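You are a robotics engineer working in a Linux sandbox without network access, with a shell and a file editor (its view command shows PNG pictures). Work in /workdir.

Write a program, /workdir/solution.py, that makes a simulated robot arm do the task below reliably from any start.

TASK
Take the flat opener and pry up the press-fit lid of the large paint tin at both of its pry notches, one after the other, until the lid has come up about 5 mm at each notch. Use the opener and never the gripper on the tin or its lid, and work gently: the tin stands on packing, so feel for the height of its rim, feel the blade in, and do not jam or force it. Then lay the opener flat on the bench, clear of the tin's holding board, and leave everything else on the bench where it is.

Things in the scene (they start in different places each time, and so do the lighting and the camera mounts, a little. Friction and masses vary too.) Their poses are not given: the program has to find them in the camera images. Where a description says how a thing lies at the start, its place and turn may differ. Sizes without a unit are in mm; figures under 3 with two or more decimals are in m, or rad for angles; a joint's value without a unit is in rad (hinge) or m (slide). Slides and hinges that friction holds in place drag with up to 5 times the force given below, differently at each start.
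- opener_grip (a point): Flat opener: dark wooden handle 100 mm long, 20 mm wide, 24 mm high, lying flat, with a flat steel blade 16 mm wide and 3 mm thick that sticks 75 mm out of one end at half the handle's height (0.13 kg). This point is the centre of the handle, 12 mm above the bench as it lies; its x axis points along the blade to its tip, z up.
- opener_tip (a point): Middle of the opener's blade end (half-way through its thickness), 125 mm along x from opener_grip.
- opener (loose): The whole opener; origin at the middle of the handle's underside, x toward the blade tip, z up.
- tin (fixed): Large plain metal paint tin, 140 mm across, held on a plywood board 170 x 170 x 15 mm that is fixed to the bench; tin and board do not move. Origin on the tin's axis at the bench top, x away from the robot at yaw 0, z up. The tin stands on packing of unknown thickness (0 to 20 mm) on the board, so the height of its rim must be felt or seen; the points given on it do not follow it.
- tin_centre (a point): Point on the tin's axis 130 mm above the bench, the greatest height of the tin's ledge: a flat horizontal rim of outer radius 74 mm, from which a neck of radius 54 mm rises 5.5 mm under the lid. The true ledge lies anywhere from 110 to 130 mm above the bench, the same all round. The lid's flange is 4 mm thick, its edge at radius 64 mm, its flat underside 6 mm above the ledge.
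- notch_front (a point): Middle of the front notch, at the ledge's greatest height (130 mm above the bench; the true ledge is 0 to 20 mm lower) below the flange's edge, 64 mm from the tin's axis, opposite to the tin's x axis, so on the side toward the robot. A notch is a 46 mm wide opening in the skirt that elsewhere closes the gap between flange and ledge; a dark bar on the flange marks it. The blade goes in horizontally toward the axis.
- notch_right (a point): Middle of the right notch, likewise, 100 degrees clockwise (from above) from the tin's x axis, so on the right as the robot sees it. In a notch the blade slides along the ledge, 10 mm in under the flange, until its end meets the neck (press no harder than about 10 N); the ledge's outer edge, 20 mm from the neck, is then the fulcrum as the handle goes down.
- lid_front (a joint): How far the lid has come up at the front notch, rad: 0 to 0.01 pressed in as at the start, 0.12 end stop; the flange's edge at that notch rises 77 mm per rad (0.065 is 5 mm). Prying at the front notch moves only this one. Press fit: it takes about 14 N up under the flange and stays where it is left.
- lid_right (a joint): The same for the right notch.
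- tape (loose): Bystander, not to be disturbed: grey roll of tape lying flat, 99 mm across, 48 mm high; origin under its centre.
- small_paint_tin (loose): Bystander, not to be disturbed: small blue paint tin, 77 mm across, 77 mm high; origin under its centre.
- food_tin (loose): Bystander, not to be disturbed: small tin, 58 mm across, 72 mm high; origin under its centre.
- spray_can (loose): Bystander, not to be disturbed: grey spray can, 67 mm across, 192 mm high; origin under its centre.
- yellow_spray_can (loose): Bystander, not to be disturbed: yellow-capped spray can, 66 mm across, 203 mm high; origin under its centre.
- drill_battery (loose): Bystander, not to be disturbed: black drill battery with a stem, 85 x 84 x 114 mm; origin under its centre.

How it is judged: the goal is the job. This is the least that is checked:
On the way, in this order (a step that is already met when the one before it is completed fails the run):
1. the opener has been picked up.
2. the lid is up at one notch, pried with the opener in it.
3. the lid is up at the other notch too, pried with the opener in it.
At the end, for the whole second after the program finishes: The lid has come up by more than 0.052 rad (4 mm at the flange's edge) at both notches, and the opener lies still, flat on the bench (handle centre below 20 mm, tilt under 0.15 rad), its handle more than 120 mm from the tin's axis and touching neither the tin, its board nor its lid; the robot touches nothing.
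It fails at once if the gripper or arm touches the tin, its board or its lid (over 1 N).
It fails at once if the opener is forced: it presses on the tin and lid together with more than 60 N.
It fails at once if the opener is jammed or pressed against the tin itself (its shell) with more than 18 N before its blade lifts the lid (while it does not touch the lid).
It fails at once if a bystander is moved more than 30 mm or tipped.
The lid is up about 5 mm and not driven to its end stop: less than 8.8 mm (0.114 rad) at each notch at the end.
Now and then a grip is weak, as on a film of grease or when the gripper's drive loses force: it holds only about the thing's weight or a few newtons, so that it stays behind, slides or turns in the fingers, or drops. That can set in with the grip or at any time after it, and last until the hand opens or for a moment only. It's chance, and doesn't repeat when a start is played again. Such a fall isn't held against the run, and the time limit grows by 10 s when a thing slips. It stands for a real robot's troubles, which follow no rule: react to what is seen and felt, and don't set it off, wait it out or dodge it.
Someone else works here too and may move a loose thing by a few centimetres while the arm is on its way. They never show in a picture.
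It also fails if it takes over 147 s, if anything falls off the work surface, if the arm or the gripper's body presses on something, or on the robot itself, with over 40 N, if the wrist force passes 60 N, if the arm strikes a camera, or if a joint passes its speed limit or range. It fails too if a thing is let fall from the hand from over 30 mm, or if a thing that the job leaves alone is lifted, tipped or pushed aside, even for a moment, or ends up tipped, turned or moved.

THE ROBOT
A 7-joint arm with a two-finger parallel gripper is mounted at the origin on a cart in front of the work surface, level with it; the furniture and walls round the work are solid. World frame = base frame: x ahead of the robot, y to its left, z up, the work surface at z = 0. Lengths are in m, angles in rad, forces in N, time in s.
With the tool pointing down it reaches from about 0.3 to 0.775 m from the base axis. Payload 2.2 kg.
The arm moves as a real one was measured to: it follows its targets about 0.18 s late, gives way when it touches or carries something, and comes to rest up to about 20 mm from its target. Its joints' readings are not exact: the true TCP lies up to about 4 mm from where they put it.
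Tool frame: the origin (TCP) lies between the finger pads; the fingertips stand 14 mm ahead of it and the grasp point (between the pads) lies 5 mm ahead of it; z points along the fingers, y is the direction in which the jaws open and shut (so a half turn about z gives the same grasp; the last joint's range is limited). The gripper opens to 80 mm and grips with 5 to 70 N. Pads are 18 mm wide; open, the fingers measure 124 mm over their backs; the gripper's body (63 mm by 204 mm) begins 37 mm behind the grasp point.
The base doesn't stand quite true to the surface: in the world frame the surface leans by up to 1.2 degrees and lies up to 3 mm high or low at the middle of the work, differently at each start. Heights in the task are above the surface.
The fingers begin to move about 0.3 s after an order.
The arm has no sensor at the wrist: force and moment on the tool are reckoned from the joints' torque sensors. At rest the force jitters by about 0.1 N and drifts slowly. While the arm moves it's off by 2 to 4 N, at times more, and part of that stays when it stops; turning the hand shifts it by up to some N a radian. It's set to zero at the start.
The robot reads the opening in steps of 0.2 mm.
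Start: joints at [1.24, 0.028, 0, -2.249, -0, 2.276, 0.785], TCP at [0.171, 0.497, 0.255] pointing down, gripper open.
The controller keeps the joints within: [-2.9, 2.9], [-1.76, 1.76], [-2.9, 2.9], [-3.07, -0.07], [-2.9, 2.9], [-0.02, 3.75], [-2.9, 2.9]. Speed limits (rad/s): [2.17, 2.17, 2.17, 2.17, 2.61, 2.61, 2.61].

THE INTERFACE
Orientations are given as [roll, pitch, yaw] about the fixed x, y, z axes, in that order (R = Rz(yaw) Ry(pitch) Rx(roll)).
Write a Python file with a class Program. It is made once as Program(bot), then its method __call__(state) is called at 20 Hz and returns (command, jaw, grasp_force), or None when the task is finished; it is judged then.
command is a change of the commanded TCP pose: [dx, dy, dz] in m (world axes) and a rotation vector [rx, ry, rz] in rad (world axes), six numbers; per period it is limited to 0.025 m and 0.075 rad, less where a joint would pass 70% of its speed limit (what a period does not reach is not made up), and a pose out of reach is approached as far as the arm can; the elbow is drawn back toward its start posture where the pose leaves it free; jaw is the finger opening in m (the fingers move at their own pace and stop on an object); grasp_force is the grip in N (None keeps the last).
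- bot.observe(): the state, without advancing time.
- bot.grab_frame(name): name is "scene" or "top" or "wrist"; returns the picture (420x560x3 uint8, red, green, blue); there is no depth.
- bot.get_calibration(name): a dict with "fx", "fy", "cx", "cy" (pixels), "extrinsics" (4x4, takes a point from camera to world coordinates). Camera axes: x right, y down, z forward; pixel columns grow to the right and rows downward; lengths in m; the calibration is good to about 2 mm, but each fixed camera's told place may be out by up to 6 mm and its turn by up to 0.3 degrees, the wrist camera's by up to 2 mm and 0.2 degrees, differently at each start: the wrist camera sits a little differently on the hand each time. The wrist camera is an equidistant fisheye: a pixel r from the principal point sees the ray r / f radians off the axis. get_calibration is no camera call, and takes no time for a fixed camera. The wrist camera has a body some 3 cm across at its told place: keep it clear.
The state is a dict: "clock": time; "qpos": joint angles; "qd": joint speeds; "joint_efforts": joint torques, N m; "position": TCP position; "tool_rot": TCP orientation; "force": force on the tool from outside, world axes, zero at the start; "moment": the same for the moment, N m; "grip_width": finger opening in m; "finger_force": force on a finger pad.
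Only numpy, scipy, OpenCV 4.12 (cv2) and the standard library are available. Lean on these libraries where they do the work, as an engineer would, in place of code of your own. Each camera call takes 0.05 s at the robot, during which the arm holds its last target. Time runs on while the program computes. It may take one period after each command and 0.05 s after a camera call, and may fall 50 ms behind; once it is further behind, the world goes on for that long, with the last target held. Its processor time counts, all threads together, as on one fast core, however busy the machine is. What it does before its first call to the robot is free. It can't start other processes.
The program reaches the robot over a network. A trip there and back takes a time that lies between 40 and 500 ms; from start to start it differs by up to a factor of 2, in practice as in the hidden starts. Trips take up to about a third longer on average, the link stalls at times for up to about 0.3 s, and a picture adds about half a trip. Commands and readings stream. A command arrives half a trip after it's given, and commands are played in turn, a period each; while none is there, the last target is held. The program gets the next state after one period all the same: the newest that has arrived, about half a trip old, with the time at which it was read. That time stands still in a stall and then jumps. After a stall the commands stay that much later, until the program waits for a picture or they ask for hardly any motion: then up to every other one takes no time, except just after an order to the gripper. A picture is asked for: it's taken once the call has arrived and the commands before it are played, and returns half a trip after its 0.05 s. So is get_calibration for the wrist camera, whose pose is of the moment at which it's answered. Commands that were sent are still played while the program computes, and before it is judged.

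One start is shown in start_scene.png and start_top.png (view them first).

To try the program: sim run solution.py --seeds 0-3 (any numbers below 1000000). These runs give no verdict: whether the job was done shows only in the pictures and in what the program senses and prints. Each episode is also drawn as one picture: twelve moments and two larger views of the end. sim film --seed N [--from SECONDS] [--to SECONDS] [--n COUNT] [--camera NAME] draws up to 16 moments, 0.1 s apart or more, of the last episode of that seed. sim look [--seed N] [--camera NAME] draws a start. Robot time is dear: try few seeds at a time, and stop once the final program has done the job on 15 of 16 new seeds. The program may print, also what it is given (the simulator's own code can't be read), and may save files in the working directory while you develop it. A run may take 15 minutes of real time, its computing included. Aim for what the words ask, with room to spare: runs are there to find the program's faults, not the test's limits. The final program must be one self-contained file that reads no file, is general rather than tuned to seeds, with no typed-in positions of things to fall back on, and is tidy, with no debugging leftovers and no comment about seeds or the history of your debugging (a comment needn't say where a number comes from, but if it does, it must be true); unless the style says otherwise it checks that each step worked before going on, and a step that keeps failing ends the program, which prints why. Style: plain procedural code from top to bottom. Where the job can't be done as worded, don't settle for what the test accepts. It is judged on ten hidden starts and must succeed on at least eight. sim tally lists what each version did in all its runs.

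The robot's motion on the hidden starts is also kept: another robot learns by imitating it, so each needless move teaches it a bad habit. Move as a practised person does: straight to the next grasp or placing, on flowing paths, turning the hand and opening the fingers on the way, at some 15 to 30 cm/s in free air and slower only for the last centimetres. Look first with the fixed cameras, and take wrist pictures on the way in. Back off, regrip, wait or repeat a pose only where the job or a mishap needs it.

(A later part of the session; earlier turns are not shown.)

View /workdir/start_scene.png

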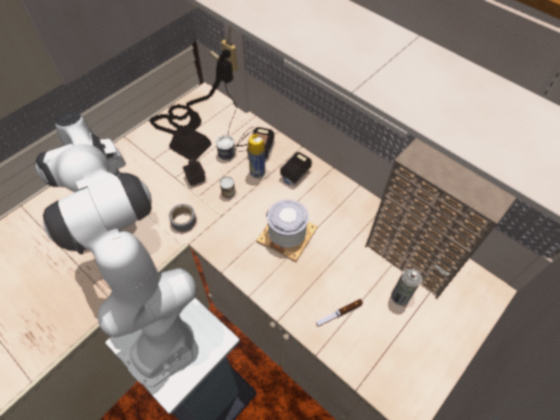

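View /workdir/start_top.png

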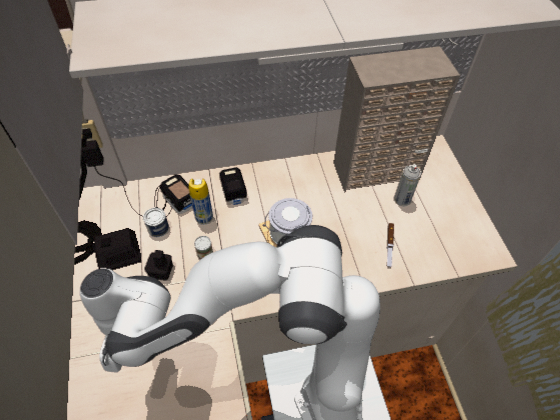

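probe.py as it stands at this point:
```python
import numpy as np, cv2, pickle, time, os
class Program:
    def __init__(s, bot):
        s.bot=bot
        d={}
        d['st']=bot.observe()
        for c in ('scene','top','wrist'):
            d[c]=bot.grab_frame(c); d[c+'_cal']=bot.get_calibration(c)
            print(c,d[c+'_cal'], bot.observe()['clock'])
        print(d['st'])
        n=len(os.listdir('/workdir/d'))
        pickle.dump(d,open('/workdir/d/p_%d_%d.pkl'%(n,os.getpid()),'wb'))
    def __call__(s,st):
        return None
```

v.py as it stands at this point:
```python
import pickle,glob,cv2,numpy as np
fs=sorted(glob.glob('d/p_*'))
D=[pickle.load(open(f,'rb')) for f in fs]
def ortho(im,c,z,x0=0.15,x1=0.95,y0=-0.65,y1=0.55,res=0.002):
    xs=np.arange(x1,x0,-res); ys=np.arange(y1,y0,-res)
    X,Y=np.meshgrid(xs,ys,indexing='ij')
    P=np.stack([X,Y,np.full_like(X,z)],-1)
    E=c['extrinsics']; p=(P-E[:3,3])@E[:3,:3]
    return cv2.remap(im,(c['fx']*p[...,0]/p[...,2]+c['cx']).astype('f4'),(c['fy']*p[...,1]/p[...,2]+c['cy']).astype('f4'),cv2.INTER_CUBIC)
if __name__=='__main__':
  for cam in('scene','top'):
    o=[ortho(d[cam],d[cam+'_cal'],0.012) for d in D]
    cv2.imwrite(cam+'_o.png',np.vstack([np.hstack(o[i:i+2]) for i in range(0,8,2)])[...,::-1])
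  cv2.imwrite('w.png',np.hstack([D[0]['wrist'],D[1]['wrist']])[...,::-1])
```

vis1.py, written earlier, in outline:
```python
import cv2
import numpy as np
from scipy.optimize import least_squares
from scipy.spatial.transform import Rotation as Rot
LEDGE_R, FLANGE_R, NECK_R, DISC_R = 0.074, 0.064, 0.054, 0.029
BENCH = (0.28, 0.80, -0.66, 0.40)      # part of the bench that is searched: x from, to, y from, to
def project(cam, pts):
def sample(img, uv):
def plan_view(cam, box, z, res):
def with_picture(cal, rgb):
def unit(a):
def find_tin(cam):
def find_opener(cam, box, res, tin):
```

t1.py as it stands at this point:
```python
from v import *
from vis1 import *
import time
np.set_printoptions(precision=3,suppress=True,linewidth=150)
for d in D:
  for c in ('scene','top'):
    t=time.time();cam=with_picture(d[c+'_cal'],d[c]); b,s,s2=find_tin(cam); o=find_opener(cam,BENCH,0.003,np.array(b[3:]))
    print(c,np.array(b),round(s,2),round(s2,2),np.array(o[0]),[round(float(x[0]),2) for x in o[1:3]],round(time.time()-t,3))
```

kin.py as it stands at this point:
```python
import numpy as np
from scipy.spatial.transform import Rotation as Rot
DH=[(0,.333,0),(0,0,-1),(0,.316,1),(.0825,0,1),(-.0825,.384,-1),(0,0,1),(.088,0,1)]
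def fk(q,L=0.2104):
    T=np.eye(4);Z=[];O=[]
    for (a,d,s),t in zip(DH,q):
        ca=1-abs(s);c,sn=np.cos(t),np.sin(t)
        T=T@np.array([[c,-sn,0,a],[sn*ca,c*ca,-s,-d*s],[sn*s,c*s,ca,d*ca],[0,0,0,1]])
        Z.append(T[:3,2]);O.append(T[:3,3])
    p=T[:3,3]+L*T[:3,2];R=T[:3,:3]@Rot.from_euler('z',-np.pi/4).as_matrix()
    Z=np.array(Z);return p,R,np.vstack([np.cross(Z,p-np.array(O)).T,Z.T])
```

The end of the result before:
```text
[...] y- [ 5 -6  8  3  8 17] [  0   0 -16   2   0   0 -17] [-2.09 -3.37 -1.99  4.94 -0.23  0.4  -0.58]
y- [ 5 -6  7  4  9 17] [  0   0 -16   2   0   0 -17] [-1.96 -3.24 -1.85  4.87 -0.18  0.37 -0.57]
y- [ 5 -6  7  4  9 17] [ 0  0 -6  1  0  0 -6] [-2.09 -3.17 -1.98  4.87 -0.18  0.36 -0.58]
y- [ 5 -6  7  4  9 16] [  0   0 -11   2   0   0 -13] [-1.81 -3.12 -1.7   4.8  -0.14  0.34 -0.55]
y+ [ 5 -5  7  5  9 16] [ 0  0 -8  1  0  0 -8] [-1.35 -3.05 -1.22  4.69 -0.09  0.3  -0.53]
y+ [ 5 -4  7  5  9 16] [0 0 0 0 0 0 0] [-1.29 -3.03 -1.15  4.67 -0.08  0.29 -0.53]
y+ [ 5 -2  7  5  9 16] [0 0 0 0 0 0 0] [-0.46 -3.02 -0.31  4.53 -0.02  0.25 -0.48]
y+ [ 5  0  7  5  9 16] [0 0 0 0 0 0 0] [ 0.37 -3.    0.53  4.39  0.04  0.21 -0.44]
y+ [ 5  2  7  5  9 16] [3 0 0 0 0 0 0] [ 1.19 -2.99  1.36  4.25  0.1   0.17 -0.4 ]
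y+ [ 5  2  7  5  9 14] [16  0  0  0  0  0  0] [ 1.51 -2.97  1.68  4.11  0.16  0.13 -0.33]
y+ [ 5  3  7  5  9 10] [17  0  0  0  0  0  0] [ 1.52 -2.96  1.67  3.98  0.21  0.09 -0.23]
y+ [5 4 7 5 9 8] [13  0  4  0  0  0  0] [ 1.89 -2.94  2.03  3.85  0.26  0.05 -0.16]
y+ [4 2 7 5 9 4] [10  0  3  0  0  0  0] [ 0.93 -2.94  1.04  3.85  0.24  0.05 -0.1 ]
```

```bash
cd /workdir; cat > probe.py <<'E'
import numpy as np, pickle, os
class Program:
    def __init__(s, bot):
        d={}
        for c in ('scene','top'):
            d[c]=bot.grab_frame(c); d[c+'_cal']=bot.get_calibration(c)
        pickle.dump(d,open('/workdir/d/q_%.5f.pkl'%d['scene_cal']['extrinsics'][2,3],'wb'))
        print('%.5f'%d['scene_cal']['extrinsics'][2,3])
    def __call__(s,st):
        return None
E
sim run probe.py --seeds 8-31 | grep -v -e peaks -e printed | paste - - > seeds.txt
cat > t1.py <<'E'
from v import *
from vis1 import *
np.set_printoptions(precision=3,suppress=True,linewidth=150)
os_=[]
for l in open('seeds.txt'):
  w=l.split()
  if w[0]!='seed': continue
  d=pickle.load(open('d/q_%s.pkl'%w[-1],'rb'))
  cam=with_picture(d['scene_cal'],d['scene']); b,s,s2=find_tin(cam); o=find_opener(cam,BENCH,0.003,np.array(b[3:]))
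  y=b[1]+1.396; h=np.array([b[3],b[4],0])-unit(np.array(y))*0.195+unit(np.array(y-np.pi/2))*0.102
  print(w[1],np.array(b),round(s,2),round(s2,2),np.array(o[0]),[round(float(x[0]),2) for x in o[1:3]],'corner',h[:2],'rel %.2f'%((o[0][5]-np.arctan2(o[0][4],o[0][3])+2.356)%6.283-2.356))
  os_.append(ortho(d['scene'],d['scene_cal'],0,0.2,0.9,-0.7,0.35,0.003)[:233,:350])
cv2.imwrite('z.png',np.vstack([np.hstack(os_[i:i+4]) for i in range(0,24,4)])[...,::-1])
E
python3 t1.py
```

View /workdir/z.png

```text
8: [0.163 0.33  0.12  0.594 0.095] 0.63 0.54 [ 1.686  0.888  0.798  0.63  -0.181 -2.376] [0.89, 0.65] corner [ 0.725 -0.082] rel -2.10
9: [0.158 0.36  0.12  0.564 0.083] 0.75 0.48 [ 1.666  0.908  0.758  0.596 -0.274 -1.742] [0.93, 0.52] corner [ 0.7  -0.09] rel -1.31
10: [ 0.129 -0.36   0.124  0.601  0.096] 0.81 0.48 [ 1.75   0.973  0.777  0.441 -0.404 -0.235] [0.94, 0.52] corner [ 0.589 -0.124] rel 0.51
11: [ 0.069 -0.525  0.136  0.565  0.304] 0.48 0.48 [ 1.882  0.907  0.975  0.47  -0.342  2.165] [0.92, 0.75] corner [0.517 0.09 ] rel 2.79
12: [0.16  0.24  0.136 0.621 0.105] 0.72 0.45 [ 1.906  0.916  0.99   0.455 -0.314  2.282] [0.93, 0.41] corner [ 0.736 -0.083] rel 2.89
13: [ 0.165 -0.105  0.136  0.645  0.081] 0.76 0.51 [ 1.828  0.963  0.865  0.44  -0.225 -0.503] [0.96, 0.71] corner [ 0.689 -0.134] rel -0.03
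14: [ 0.122  0.21   0.128  0.575 -0.07 ] 0.81 0.52 [ 1.761  0.894  0.867  0.463 -0.421  1.923] [0.92, 0.6] corner [ 0.684 -0.262] rel 2.66
15: [ 0.177 -0.21   0.128  0.638  0.073] 0.53 0.49 [ 1.538  0.904  0.634  0.535 -0.23  -2.67 ] [0.99, 0.87] corner [ 0.659 -0.146] rel -2.26
16: [ 0.174  0.12   0.12   0.666 -0.08 ] 0.64 0.5 [ 1.805  0.991  0.814  0.397 -0.322  0.976] [0.99, 0.64] corner [ 0.757 -0.28 ] rel 1.66
17: [ 0.166 -0.045  0.128  0.608  0.013] 0.79 0.49 [ 1.759  1.     0.759  0.421 -0.306  0.334] [0.99, 0.47] corner [ 0.665 -0.199] rel 0.96
18: [ 0.133 -0.63   0.124  0.553  0.   ] 0.83 0.48 [ 1.924  0.963  0.961  0.51  -0.303  1.278] [0.96, 0.52] corner [ 0.483 -0.209] rel 1.81
19: [ 0.185 -0.69   0.12   0.612 -0.007] 0.8 0.53 [ 1.969  0.979  0.989  0.365 -0.224  0.008] [0.95, 0.65] corner [ 0.53  -0.211] rel 0.56
20: [0.165 0.225 0.132 0.6   0.065] 0.65 0.54 [ 1.871  0.927  0.944  0.47  -0.224 -2.13 ] [0.92, 0.44] corner [ 0.711 -0.124] rel -1.69
21: [ 0.16  -0.18   0.14   0.646  0.059] 0.75 0.53 [ 1.662  0.908  0.754  0.51  -0.17  -1.776] [0.9, 0.66] corner [ 0.674 -0.159] rel -1.45
22: [ 0.131 -0.165  0.124  0.637  0.   ] 0.59 0.52 [ 1.711  0.873  0.838  0.599 -0.213 -2.908] [0.9, 0.64] corner [ 0.668 -0.218] rel 3.72
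23: [ 0.144  0.225  0.14   0.518 -0.027] 0.69 0.46 [ 1.966  0.978  0.988  0.437 -0.331  1.435] [0.89, 0.37] corner [ 0.63  -0.217] rel 2.08
24: [0.064 0.195 0.14  0.74  0.307] 0.64 0.53 [ 1.052  0.988  0.064  0.399 -0.241 -0.333] [0.93, 0.47] corner [0.846 0.114] rel 0.21
25: [ 0.156 -0.075  0.12   0.576  0.059] 0.7 0.56 [ 1.961  0.975  0.985  0.482 -0.303  0.763] [0.99, 0.57] corner [ 0.627 -0.155] rel 1.32
26: [0.163 0.36  0.128 0.557 0.016] 0.86 0.57 [ 1.672  0.884  0.789  0.52  -0.412  3.052] [1.12, 0.66] corner [ 0.693 -0.156] rel 3.72
27: [0.167 0.345 0.12  0.528 0.056] 0.66 0.49 [ 1.723  0.93   0.793  0.509 -0.223 -1.445] [0.92, 0.64] corner [ 0.661 -0.119] rel -1.03
28: [ 0.151 -0.315  0.136  0.639  0.016] 0.73 0.49 [ 1.767  0.877  0.889  0.481 -0.416  2.846] [0.84, 0.51] corner [ 0.637 -0.204] rel 3.56
29: [ 0.174 -0.105  0.12   0.501  0.038] 0.77 0.49 [ 1.72   0.911  0.808  0.582 -0.444  2.601] [0.9, 0.48] corner [ 0.545 -0.178] rel 3.25
30: [0.183 0.06  0.124 0.532 0.138] 0.55 0.44 [ 1.804  0.935  0.868  0.563 -0.217 -1.537] [0.92, 0.64] corner [ 0.611 -0.067] rel -1.17
31: [0.123 0.345 0.12  0.519 0.083] 0.53 0.49 [ 1.432  0.941  0.491  0.499 -0.26   1.435] [0.93, 0.47] corner [ 0.653 -0.092] rel 1.92
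```

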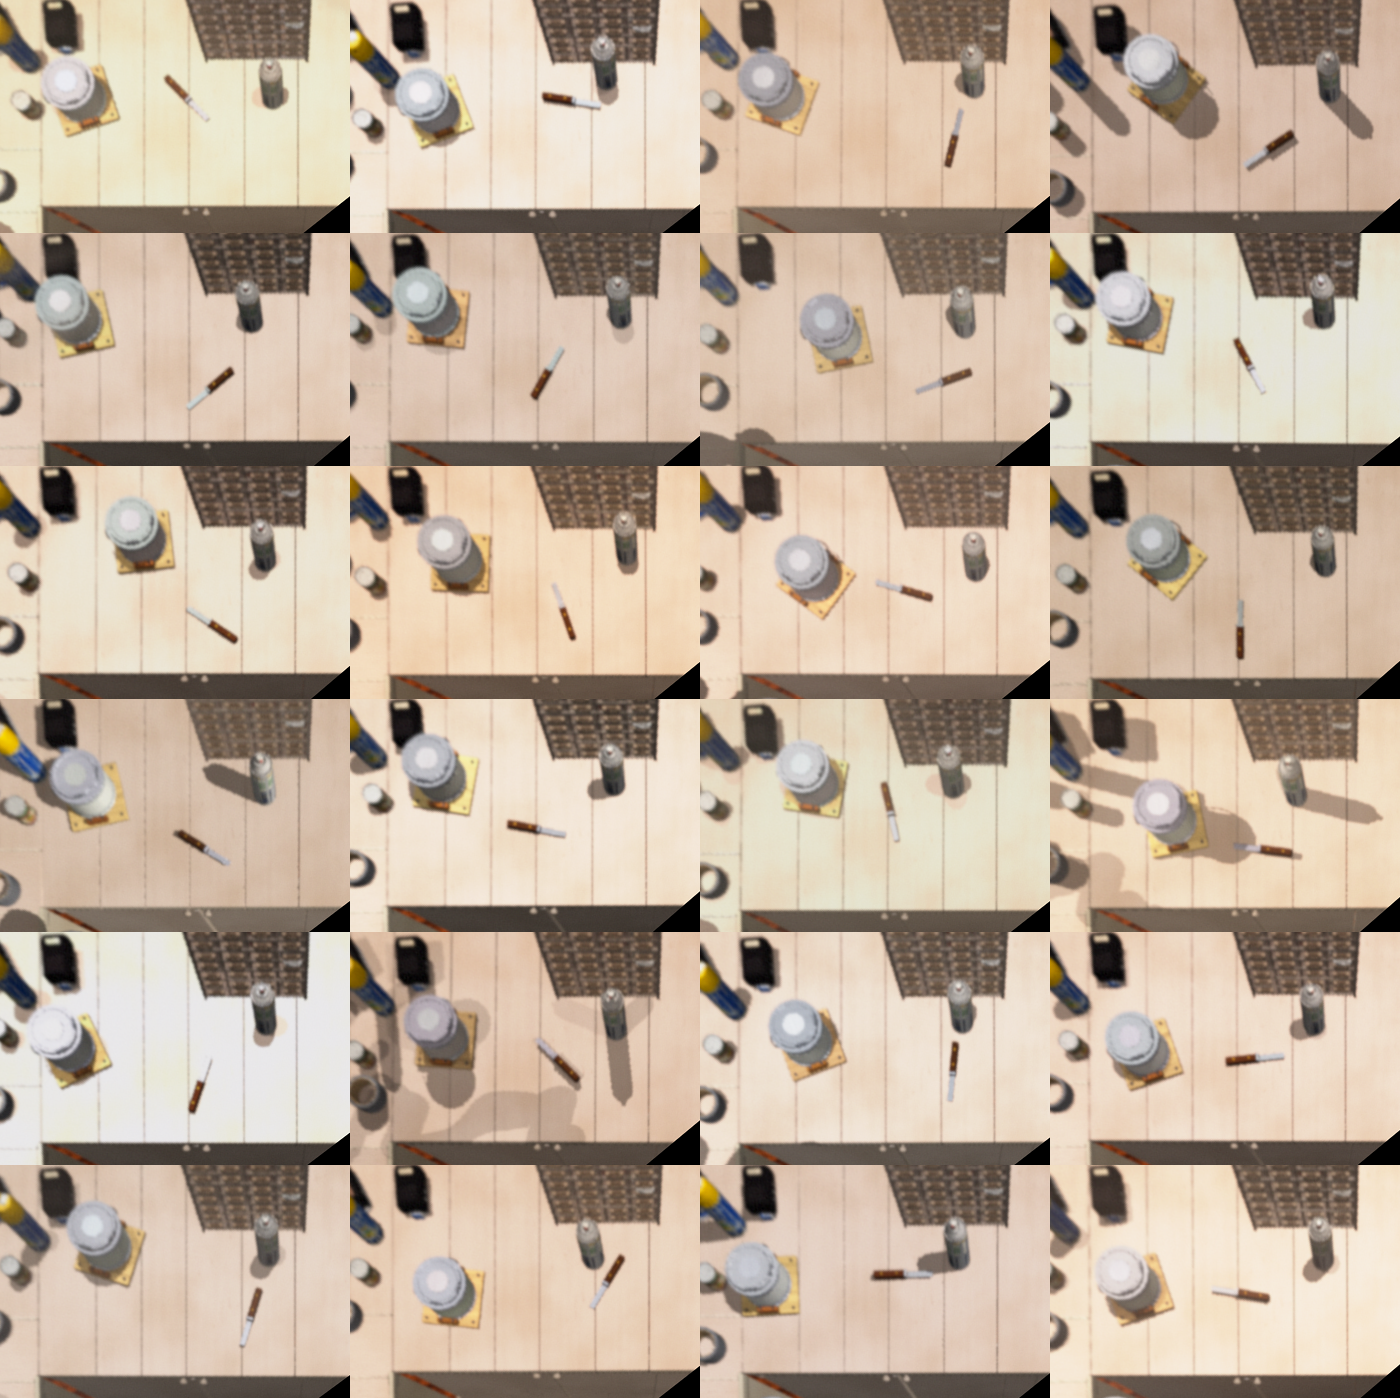

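```bash
cd /workdir; cat > t5.py <<'E'
import pickle
from vis1 import *
def pv(p,box,z,res):
    cam=dict(p['cal'],fisheye=True,log=p['im']); return plan_view(cam,box,z,res)[0][::-1,::-1]
log,pics,info=pickle.load(open('d/e_0.623.pkl','rb'))
log2,pics2,info2=pickle.load(open('d/e_0.659.pkl','rb'))
a=pv(pics[5],(.53,.71,-.05,.13),0.125,0.00025)[:720,:720]
b=pv(pics2[5],(.57,.75,-.18,0),0.125,0.00025)[:720,:720]
c=cv2.resize(pics[5]['im'][:240,60:420],None,fx=4,fy=4,interpolation=cv2.INTER_CUBIC)
cv2.imwrite('z.png',cv2.convertScaleAbs(np.vstack([np.hstack([a,b]),c])[...,::-1],alpha=1.4))
E
python3 t5.py
```

View /workdir/z.png

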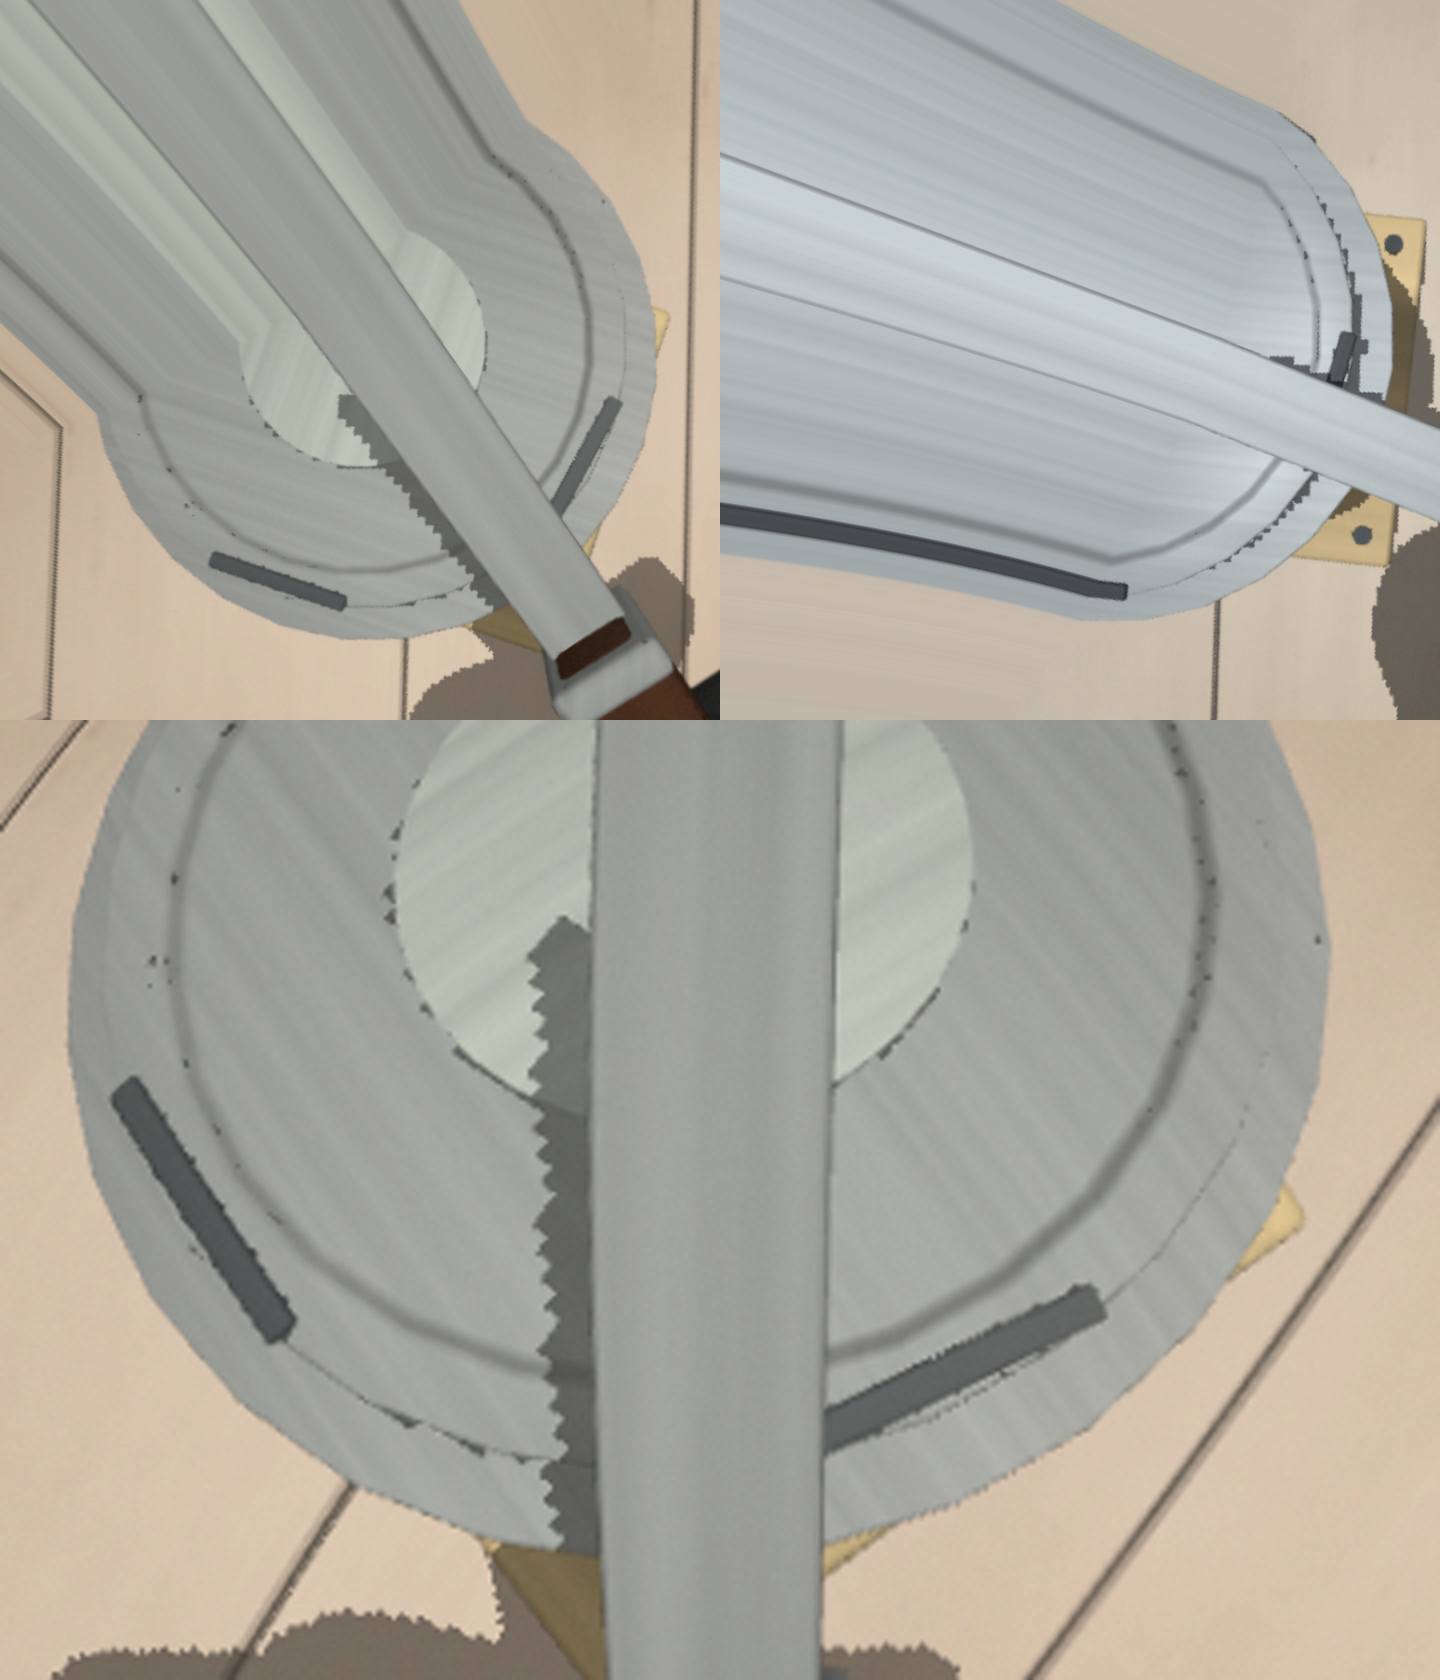

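```bash
cd /workdir; cat > t6.py <<'E'
import pickle,glob,numpy as np
from kin import *
np.set_printoptions(precision=3,suppress=True,linewidth=220)
def sk(v): return np.array([[0,-v[2],v[1]],[v[2],0,-v[0]],[-v[1],v[0],0]])
for f in sorted(glob.glob('d/e_*')):
  log,pics,info=pickle.load(open(f,'rb'))
  for fr in ('world','tool','l6'):
    A=[];b=[]
    for l in log:
        if l['tag'] in ('go','down'): continue
        p,R,J=fk(l['qpos'])
        if fr=='world': R=np.eye(3)
        if fr=='l6': R=fk(np.r_[l['qpos'][:6],np.pi/4])[1]
        A.append(np.hstack([-sk(R.T@l['force']),np.eye(3)]));b.append(R.T@l['moment'])
    A=np.vstack(A);b=np.concatenate(b);x=np.linalg.lstsq(A,b)[0];print(fr,x,(A@x-b).reshape(-1,3).std(0))
E
python3 t6.py
```

```text
world [-0.024 -0.048 -0.028 -0.034  0.08   0.212] [0.063 0.23  0.198]
tool [0.062 0.018 0.036 0.023 0.04  0.042] [0.032 0.249 0.052]
l6 [-0.011  0.04   0.052 -0.077  0.161 -0.079] [0.171 0.149 0.189]
world [ 0.005  0.054 -0.173  0.096  0.112 -0.145] [0.072 0.192 0.149]
tool [ 0.002 -0.047  0.184  0.132 -0.198  0.072] [0.04  0.202 0.026]
l6 [ 0.002 -0.051  0.167  0.004 -0.074  0.047] [0.063 0.204 0.041]
```

```bash
cd /workdir; cat > t6.py <<'E'
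import pickle,glob,numpy as np
from kin import *
np.set_printoptions(precision=2,suppress=True,linewidth=220)
for f in sorted(glob.glob('d/e_*')):
  log,pics,info=pickle.load(open(f,'rb'))
  for l in log[::12]:
        p,R,J=fk(l['qpos'],.2056)
        print(l['tag'],R.T@l['force'],R.T@l['moment'],l['joint_efforts'],l['qd'])
E
python3 t6.py
```

```text
go [0. 0. 0.] [-0.01  0.01 -0.  ] [ -0.47 -29.83  -0.42  21.53   0.49   2.46   0.03] [-0. -0.  0.  0.  0.  0.  0.]
go [ 0.37 -1.07 -0.25] [ 0.07  0.04 -0.05] [ -2.47 -30.13  -2.22  20.84   0.6    2.33   0.37] [ 0.    0.   -0.03 -0.01  0.   -0.    0.  ]
go [ 1.65 -1.4   0.91] [ 0.04  0.02 -0.15] [ -2.25 -29.77  -1.71  20.86  -0.31   2.61   0.75] [-0.35 -0.29 -0.23 -0.29 -0.01  0.    0.23]
go [-4.02 -3.24  2.21] [ 0.13 -0.26 -0.18] [ -3.57 -25.23  -2.21  23.38  -0.4    3.52   0.75] [-0.44 -0.12 -0.18 -0.12 -0.08  0.01  0.3 ]
go [-7.33 -3.59  1.31] [ 0.12 -0.28 -0.13] [ -4.24 -21.04  -2.31  25.07  -0.37   3.69   0.72] [-0.45  0.   -0.16 -0.   -0.    0.06  0.27]
go [-10.17   1.32  -0.92] [-0.04 -0.2   0.32] [ -3.26 -23.16  -2.17  25.78   1.13   3.9    0.26] [-0.4   0.4  -0.11  0.34  0.22  0.03  0.25]
go [-10.74   5.25  -1.14] [-0.14 -0.22  0.65] [ -3.16 -31.91  -4.76  25.8    0.91   4.04  -0.1 ] [-0.41  0.59  0.    0.52  0.32 -0.    0.31]
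go [-8.29  6.23 -0.09] [-0.12 -0.13  0.71] [ -2.07 -44.76  -6.82  25.04   0.74   4.12  -0.2 ] [-0.24  0.4   0.21  0.21  0.02  0.18  0.14]
go [-8.71  7.81 -1.8 ] [-0.21 -0.09  0.8 ] [ -2.81 -46.42  -5.98  24.67  -0.92   4.13  -0.3 ] [-0.11  0.    0.11  0.02 -0.09 -0.    0.06]
down [-8.74  8.6  -2.53] [-0.25 -0.02  0.87] [ -2.82 -46.36  -4.3   24.42  -0.93   4.12  -0.35] [-0.03 -0.    0.04 -0.   -0.03  0.01  0.02]
down [-7.55  7.87 -2.4 ] [-0.23 -0.    0.79] [ -2.33 -45.73  -3.33  23.81  -0.9    3.86  -0.26] [-0.08  0.2   0.09  0.07 -0.04  0.14  0.02]
down [-7.9   6.65 -1.95] [-0.17 -0.07  0.71] [ -2.83 -48.55  -3.27  23.4   -0.91   3.77  -0.2 ] [-0.04  0.    0.04  0.03 -0.05 -0.    0.04]
close [-8.05  6.93 -2.19] [-0.2  -0.04  0.72] [ -2.8  -48.77  -2.53  23.57  -0.9    3.84  -0.2 ] [-0. -0.  0.  0. -0. -0. -0.]
close [-7.97  7.09 -2.27] [-0.21 -0.02  0.73] [ -2.71 -48.81  -2.13  23.57  -0.9    3.87  -0.21] [-0.02  0.    0.03  0.   -0.03  0.    0.02]
close [-8.16  7.25 -3.28] [-0.31 -0.08  0.71] [ -2.81 -48.78  -1.87  23.43  -0.88   3.82  -0.2 ] [-0.02  0.    0.02  0.   -0.02 -0.    0.02]
carry [-8.04  7.06 -3.2 ] [-0.31 -0.07  0.69] [ -2.79 -48.8   -1.54  23.33  -0.86   3.8   -0.18] [-0.  0. -0. -0. -0.  0. -0.]
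carry [-7.57  5.27  3.55] [-0.08 -0.23  0.64] [ -0.46 -55.84  -0.44  24.6   -1.1    3.43  -1.2 ] [-0.   -0.55  0.15 -0.33 -0.17 -0.19 -0.  ]
carry [-8.26  3.48  0.85] [-0.11 -0.18  0.46] [ -0.7  -39.53   0.75  23.07  -0.8    3.    -1.07] [ 0.18 -0.51  0.23 -0.55 -0.02 -0.   -0.41]
carry [-7.43  1.55  0.34] [-0.01 -0.13  0.29] [ -0.82 -30.63   0.03  22.19   0.64   3.47  -0.84] [ 0.33 -0.25  0.2  -0.29 -0.   -0.   -0.32]
carry [-7.07 -0.79  1.3 ] [ 0.06 -0.17  0.1 ] [ -1.89 -27.72  -2.71  21.93   0.47   3.57  -0.6 ] [ 0.03 -0.   -0.03 -0.03  0.    0.03 -0.04]
z- [-8.23 -0.79  1.52] [ 0.05 -0.2   0.1 ] [ -1.84 -28.47  -2.65  22.28   0.59   3.77  -0.62] [ 0. -0. -0. -0. -0.  0.  0.]
z- [-8.36 -0.53  1.32] [ 0.05 -0.21  0.13] [ -1.76 -27.65  -2.6   21.98   0.56   3.77  -0.63] [ 0.05  0.   -0.06 -0.01  0.    0.02  0.  ]
z- [-8.24 -0.39  0.36] [ 0.03 -0.11  0.15] [ -1.64 -27.6   -2.46  21.4    0.54   3.63  -0.64] [ 0.04  0.02 -0.04 -0.    0.    0.03 -0.  ]
z+ [-8.77 -1.12 -0.14] [ 0.03 -0.08  0.1 ] [ -2.11 -27.77  -2.93  21.23   0.64   3.57  -0.6 ] [ 0.04  0.   -0.04  0.    0.   -0.    0.  ]
z+ [-8.79 -0.98 -0.24] [ 0.03 -0.09  0.1 ] [ -2.05 -28.43  -2.9   21.6    0.76   3.49  -0.61] [ 0.03  0.   -0.03 -0.    0.    0.   -0.  ]
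z+ [-8.62 -0.61 -0.19] [ 0.02 -0.08  0.12] [ -1.86 -29.95  -2.74  22.51   0.87   3.31  -0.64] [ 0.02 -0.   -0.02 -0.   -0.   -0.   -0.  ]
x- [-8.91  0.72  1.86] [ 0.04 -0.27  0.24] [ -1.26 -31.11  -2.18  23.88   0.79   3.4   -0.76] [ 0.02 -0.01 -0.02 -0.   -0.    0.   -0.  ]
x- [-8.93  0.83  2.07] [ 0.03 -0.29  0.25] [ -1.16 -31.31  -2.1   23.71   0.81   3.41  -0.76] [ 0.02  0.   -0.01 -0.    0.    0.   -0.  ]
x- [-7.96  1.78  1.82] [ 0.   -0.24  0.31] [ -0.49 -31.12  -1.45  22.32   0.85   3.22  -0.76] [ 0.01 -0.02 -0.01 -0.02  0.    0.   -0.  ]
x- [-6.97  0.7   1.06] [ 0.02 -0.16  0.2 ] [ -0.82 -29.95  -1.81  21.48   1.03   3.05  -0.61] [ 0.01 -0.02 -0.01 -0.02 -0.   -0.   -0.  ]
x+ [-6.71  0.48  0.98] [ 0.02 -0.14  0.18] [ -0.86 -29.9   -1.88  21.34   1.05   3.    -0.59] [ 0.01 -0.   -0.01  0.    0.    0.    0.  ]
x+ [-7.14 -0.11  0.59] [ 0.03 -0.12  0.14] [ -1.22 -29.38  -2.23  22.53   1.05   3.09  -0.61] [ 0.01 -0.   -0.01 -0.   -0.   -0.   -0.  ]
x+ [-8.32 -0.2   0.57] [ 0.03 -0.15  0.15] [ -1.52 -28.76  -2.54  23.51   1.01   3.14  -0.66] [ 0.   -0.   -0.01  0.01  0.    0.   -0.  ]
y- [-8.16 -0.25  1.01] [ 0.03 -0.19  0.15] [ -1.52 -28.97  -2.53  23.67   1.02   3.18  -0.67] [ 0. -0. -0.  0. -0.  0.  0.]
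y- [-8.41 -1.59  0.73] [ 0.07 -0.16  0.05] [ -2.56 -28.83  -3.25  23.12   1.14   3.04  -0.56] [ 0.   -0.   -0.02  0.   -0.   -0.   -0.02]
y- [-7.8  -2.17  0.13] [ 0.07 -0.12 -0.02] [ -3.17 -28.58  -3.41  22.39   1.24   2.85  -0.5 ] [ 0.   -0.   -0.01  0.    0.   -0.   -0.02]
y+ [-7.94 -2.22  0.54] [ 0.09 -0.14 -0.01] [ -3.19 -28.79  -3.34  22.55   1.23   2.92  -0.5 ] [ 0.  0. -0. -0.  0.  0. -0.]
y+ [-7.73 -1.97  0.66] [ 0.07 -0.15  0.01] [ -2.11 -28.84  -2.19  22.82   1.19   2.97  -0.4 ] [ 0.01  0.   -0.    0.    0.   -0.    0.  ]
y+ [-6.41  0.35  0.8 ] [ 0.02 -0.12  0.16] [ -0.8  -28.79  -0.48  23.07   1.18   2.99  -0.27] [ 0.02  0.    0.    0.    0.    0.   -0.  ]
tilt [-6.4   0.96  1.48] [ 0.01 -0.18  0.21] [ -0.51 -29.18  -0.27  23.53   1.12   3.14  -0.26] [ 0. -0. -0.  0. -0.  0. -0.]
tilt [-6.62  0.64  1.42] [ 0.01 -0.27  0.2 ] [ -0.64 -28.91  -0.66  21.33  -0.61   3.84   0.34] [ 0.01 -0.    0.   -0.11 -0.26  0.3   0.22]
tilt [-7.12  0.72  0.98] [ 0.01 -0.49  0.22] [ -1.45 -28.63  -1.87  20.91  -0.35   3.87   0.32] [-0.   -0.   -0.04 -0.1  -0.54  0.28  0.47]
tilt [-7.68 -1.63 -0.82] [ 0.05 -0.63  0.05] [ -3.03 -25.95  -3.    19.54   0.48   2.99   0.5 ] [ 0.    0.   -0.1   0.   -1.01  0.12  0.89]
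tilt [-8.78  0.   -1.57] [ 0.   -0.82  0.19] [ -1.83 -25.7   -2.31  21.43   1.     2.01   0.19] [-0.    0.03  0.    0.03 -0.19 -0.    0.2 ]
right [-9.82 -0.7  -1.35] [ 0.02 -0.88  0.16] [ -2.95 -26.16  -1.97  21.79   0.78   1.86   0.36] [-0. -0.  0. -0. -0.  0. -0.]
right [-10.23  -1.25  -1.51] [ 0.08 -0.87  0.2 ] [ -4.06 -27.08  -3.41  19.72   3.02   2.31  -0.97] [-0.19  0.    0.   -0.1   1.06  0.27 -1.47]
right [-8.48 -1.85 -0.44] [ 0.08 -0.68  0.06] [ -0.97 -27.56  -2.33  20.33   2.02   2.66  -0.59] [ 0.05 -0.07 -0.03 -0.06  1.39 -0.02 -1.83]
right [-6.6  -4.02  0.59] [ 0.25 -0.57 -0.17] [ -2.19 -26.16  -0.41  23.42   1.1    3.09  -0.29] [-0.17  0.25 -0.    0.43  0.57 -0.29 -1.55]
right [-4.19 -1.54  1.04] [ 0.19 -0.44 -0.03] [ -0.43 -32.49   0.99  22.42   0.68   2.55  -0.46] [-0.04  0.02  0.06  0.02  0.   -0.   -0.01]
go [0. 0. 0.] [-0. -0.  0.] [ -0.12 -30.21  -0.08  21.36   0.47   2.43   0.03] [-0. -0. -0.  0.  0.  0.  0.]
go [ 0.18 -0.58 -0.05] [0.07 0.02 0.01] [ -1.87 -30.79  -1.45  20.82   0.5    2.36   0.19] [-0.    0.   -0.05 -0.01  0.    0.   -0.  ]
go [ 2.51 -0.49  1.41] [0.01 0.41 0.09] [ -1.36 -30.01  -0.8   20.24  -0.48   2.15   0.49] [-0.34 -0.31 -0.23 -0.31 -0.01  0.01  0.09]
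go [2.97 1.5  2.57] [-0.39  0.5   0.17] [ -0.61 -24.42   0.76  20.6   -0.03   2.16   0.41] [-0.45 -0.2  -0.18 -0.19 -0.11  0.01  0.18]
go [4.33 4.7  1.38] [-0.87  0.72  0.26] [  0.65 -20.67   2.56  19.52   0.44   2.     0.31] [-0.5  -0.   -0.17 -0.02 -0.05  0.05  0.13]
go [5.57 5.79 0.54] [-1.01  0.95  0.34] [  1.81 -18.57   3.8   20.4    2.21   1.77   0.22] [-0.43  0.3  -0.16  0.15  0.02  0.15  0.14]
go [9.16 5.67 0.02] [-0.98  1.53  0.51] [  3.27 -24.49   3.66  17.69   1.81   0.83  -0.28] [-0.4   0.62  0.    0.32  0.46  0.22 -0.  ]
go [12.74  5.66  0.33] [-0.9   2.15  0.69] [  4.7  -34.74   3.71  15.23   1.11  -0.13  -0.82] [-0.15  0.16  0.17  0.05 -0.    0.09  0.  ]
down [11.96  6.57  0.55] [-1.12  2.04  0.66] [  5.   -35.89   5.34  15.14  -0.42   0.19  -0.15] [ 0. -0. -0. -0. -0. -0. -0.]
down [11.4   6.38 -0.26] [-1.1   1.92  0.62] [  4.76 -32.45   5.49  13.95  -0.32   0.29  -0.2 ] [-0.14  0.14  0.14  0.    0.    0.17 -0.  ]
down [12.73  4.93  0.36] [-0.81  2.17  0.67] [  4.4  -36.01   5.57  12.05  -0.72  -0.19  -0.28] [-0.1   0.24  0.1   0.1   0.    0.13  0.  ]
close [12.59  3.43  0.92] [-0.6   2.14  0.64] [  3.61 -36.57   5.4   11.38  -0.97  -0.12  -0.14] [-0.  0. -0. -0.  0.  0.  0.]
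close [12.7   3.51  0.88] [-0.63  2.17  0.66] [  3.62 -36.58   5.54  11.32  -0.98  -0.14  -0.14] [-0.03  0.    0.02 -0.   -0.04  0.    0.03]
close [13.14  3.66  0.76] [-0.61  2.24  0.69] [  3.86 -36.37   6.    11.02  -1.    -0.22  -0.17] [-0.03  0.    0.03  0.   -0.04  0.    0.03]
carry [12.04  4.33 -1.29] [-0.75  2.01  0.66] [  3.92 -36.5    6.47  11.06  -0.99  -0.07  -0.15] [-0. -0.  0. -0.  0.  0. -0.]
carry [12.2   4.71  3.15] [-0.83  2.09  0.65] [  4.25 -41.1    6.7   12.64  -0.97  -0.24  -0.14] [-0.   -0.04  0.   -0.   -0.04 -0.    0.02]
carry [13.31  6.    1.28] [-1.05  2.2   0.7 ] [  7.42 -33.88   8.43  12.55  -0.35  -1.02  -1.38] [ 0.09 -0.66  0.2  -0.22 -0.08 -0.42 -0.36]
carry [8.04 7.67 1.86] [-1.41  1.33  0.47] [  3.85 -28.98   4.76  15.9    0.21   0.59  -0.96] [ 0.15 -0.    0.09 -0.09 -0.02  0.   -0.35]
carry [6.19 5.75 0.36] [-0.95  1.08  0.38] [  3.26 -27.99   2.69  15.97  -0.09   0.97  -0.88] [ 0.02 -0.   -0.03 -0.    0.    0.   -0.01]
z- [6.04 5.88 0.57] [-0.99  1.05  0.37] [  3.29 -28.17   2.68  16.08   0.08   1.03  -0.88] [ 0.  0. -0. -0.  0. -0. -0.]
z- [ 5.13  6.13 -0.03] [-0.99  0.9   0.31] [  3.33 -28.04   2.76  15.95   0.14   1.22  -0.83] [ 0.03  0.02 -0.03 -0.    0.    0.03 -0.  ]
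z- [6.09 6.16 0.2 ] [-1.01  1.06  0.36] [  3.38 -28.2    2.83  15.29   0.13   0.98  -0.88] [ 0.02  0.02 -0.02 -0.    0.    0.02 -0.  ]
z+ [5.98 6.38 0.63] [-1.08  1.03  0.37] [  3.5  -28.66   2.94  15.56   0.26   1.05  -0.88] [ 0.02  0.   -0.01 -0.   -0.   -0.    0.  ]
z+ [5.92 6.24 0.54] [-1.05  1.03  0.37] [  3.41 -30.04   2.81  16.39   0.35   0.91  -0.88] [ 0.01 -0.   -0.01  0.    0.   -0.   -0.  ]
z+ [5.97 6.5  1.64] [-1.12  1.02  0.37] [  3.54 -31.49   2.93  17.41   0.49   0.71  -0.88] [ 0.01 -0.02 -0.01  0.   -0.    0.   -0.  ]
x- [6.57 6.78 2.71] [-1.23  1.1   0.4 ] [  3.72 -31.68   3.08  17.4    0.57   0.51  -0.92] [ 0.01  0.   -0.01  0.   -0.    0.    0.  ]
x- [6.72 6.2  2.41] [-1.11  1.12  0.39] [  3.41 -31.63   2.74  16.22   0.55   0.35  -0.91] [ 0.01 -0.   -0.01 -0.    0.   -0.   -0.01]
x- [8.91 6.48 2.63] [-1.18  1.49  0.51] [  3.57 -30.93   2.87  14.76   0.53  -0.15  -1.03] [ 0.   -0.03 -0.01 -0.03  0.    0.   -0.  ]
x+ [8.53 6.33 2.11] [-1.11  1.45  0.5 ] [  3.49 -30.33   2.74  14.7    0.53  -0.05  -1.  ] [ 0. -0. -0. -0.  0. -0.  0.]
x+ [8.5  6.27 2.05] [-1.1   1.44  0.49] [  3.44 -30.18   2.68  15.44   0.54   0.04  -0.98] [ 0.01 -0.   -0.   -0.   -0.   -0.   -0.  ]
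x+ [8.13 6.26 1.98] [-1.11  1.37  0.47] [  3.45 -29.86   2.68  16.91   0.57   0.23  -0.91] [ 0. -0. -0. -0.  0. -0.  0.]
y- [6.95 6.45 2.2 ] [-1.16  1.17  0.42] [  3.53 -29.72   2.77  17.62   0.68   0.42  -0.85] [ 0. -0. -0.  0. -0. -0.  0.]
y- [7.06 6.62 2.18] [-1.18  1.18  0.42] [  3.45 -29.62   2.83  17.58   0.67   0.38  -0.94] [ 0.    0.   -0.02 -0.   -0.   -0.   -0.01]
y- [7.19 5.91 3.04] [-1.09  1.2   0.42] [  2.76 -29.94   2.44  17.86   0.67   0.39  -0.94] [-0.    0.   -0.02  0.   -0.   -0.   -0.02]
y+ [6.85 5.71 2.12] [-1.01  1.16  0.4 ] [  2.15 -29.41   2.31  17.67   0.69   0.34  -0.91] [-0.    0.   -0.01  0.    0.   -0.   -0.02]
y+ [6.78 5.79 2.23] [-1.03  1.14  0.4 ] [  2.64 -29.51   2.86  17.7    0.68   0.38  -0.87] [ 0. -0. -0.  0.  0. -0. -0.]
y+ [6.81 7.03 1.09] [-1.19  1.16  0.41] [  3.76 -28.95   4.24  16.97   0.78   0.21  -0.67] [ 0.02  0.    0.    0.    0.   -0.    0.  ]
tilt [5.97 9.25 1.97] [-1.6   0.99  0.4 ] [  4.76 -29.6    5.38  17.58   1.1    0.5   -0.45] [ 0.01 -0.   -0.   -0.   -0.   -0.   -0.  ]
tilt [5.95 8.87 2.11] [-1.54  0.99  0.4 ] [  4.6  -29.69   5.11  16.97   1.13   1.14  -0.47] [-0.   -0.   -0.   -0.   -0.    0.03  0.  ]
tilt [4.36 7.63 0.5 ] [-1.26  0.6   0.3 ] [  3.89 -29.19   4.48  15.83   1.31   1.66  -0.51] [-0.    0.    0.   -0.16 -0.    0.39  0.  ]
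tilt [ 5.81  6.45 -0.29] [-1.01  0.66  0.37] [  3.32 -27.01   4.21  13.32   0.77   1.35  -0.9 ] [-0.    0.    0.01 -0.15  0.11  0.39 -0.08]
tilt [6.86 6.65 1.16] [-1.14  0.59  0.43] [  2.02 -23.86   4.79  11.69   0.34   1.24  -1.02] [-0.19  0.01  0.28 -0.1   0.42  0.32 -0.35]
tilt [5.78 6.02 0.96] [-1.    0.3   0.38] [  2.68 -22.19   5.34  11.06  -1.97   1.22  -0.61] [-0.12  0.04  0.1  -0.01 -0.06  0.06  0.  ]
right [6.37 5.19 0.94] [-0.85  0.35  0.39] [  2.74 -21.87   3.4   10.28  -1.75   1.28   0.12] [-0. -0.  0. -0.  0.  0.  0.]
right [5.38 3.46 1.28] [-0.64  0.38  0.37] [  0.26 -16.81   3.35  14.95  -0.29   0.07  -1.02] [-1.14 -0.    0.83  0.34  0.   -0.99 -1.05]
right [0.71 4.31 0.26] [-0.62 -0.13  0.11] [  1.83 -20.43   5.08  18.7   -0.6    0.91  -0.7 ] [ 0.33  0.39 -0.44  0.69 -0.56 -0.68 -0.76]
right [ 1.09 -0.01  0.57] [0.13 0.05 0.04] [ -0.62 -37.69   8.03  22.05  -0.59   1.85  -0.53] [ 0.3   0.32 -0.23  0.48  0.   -0.18 -0.53]
```

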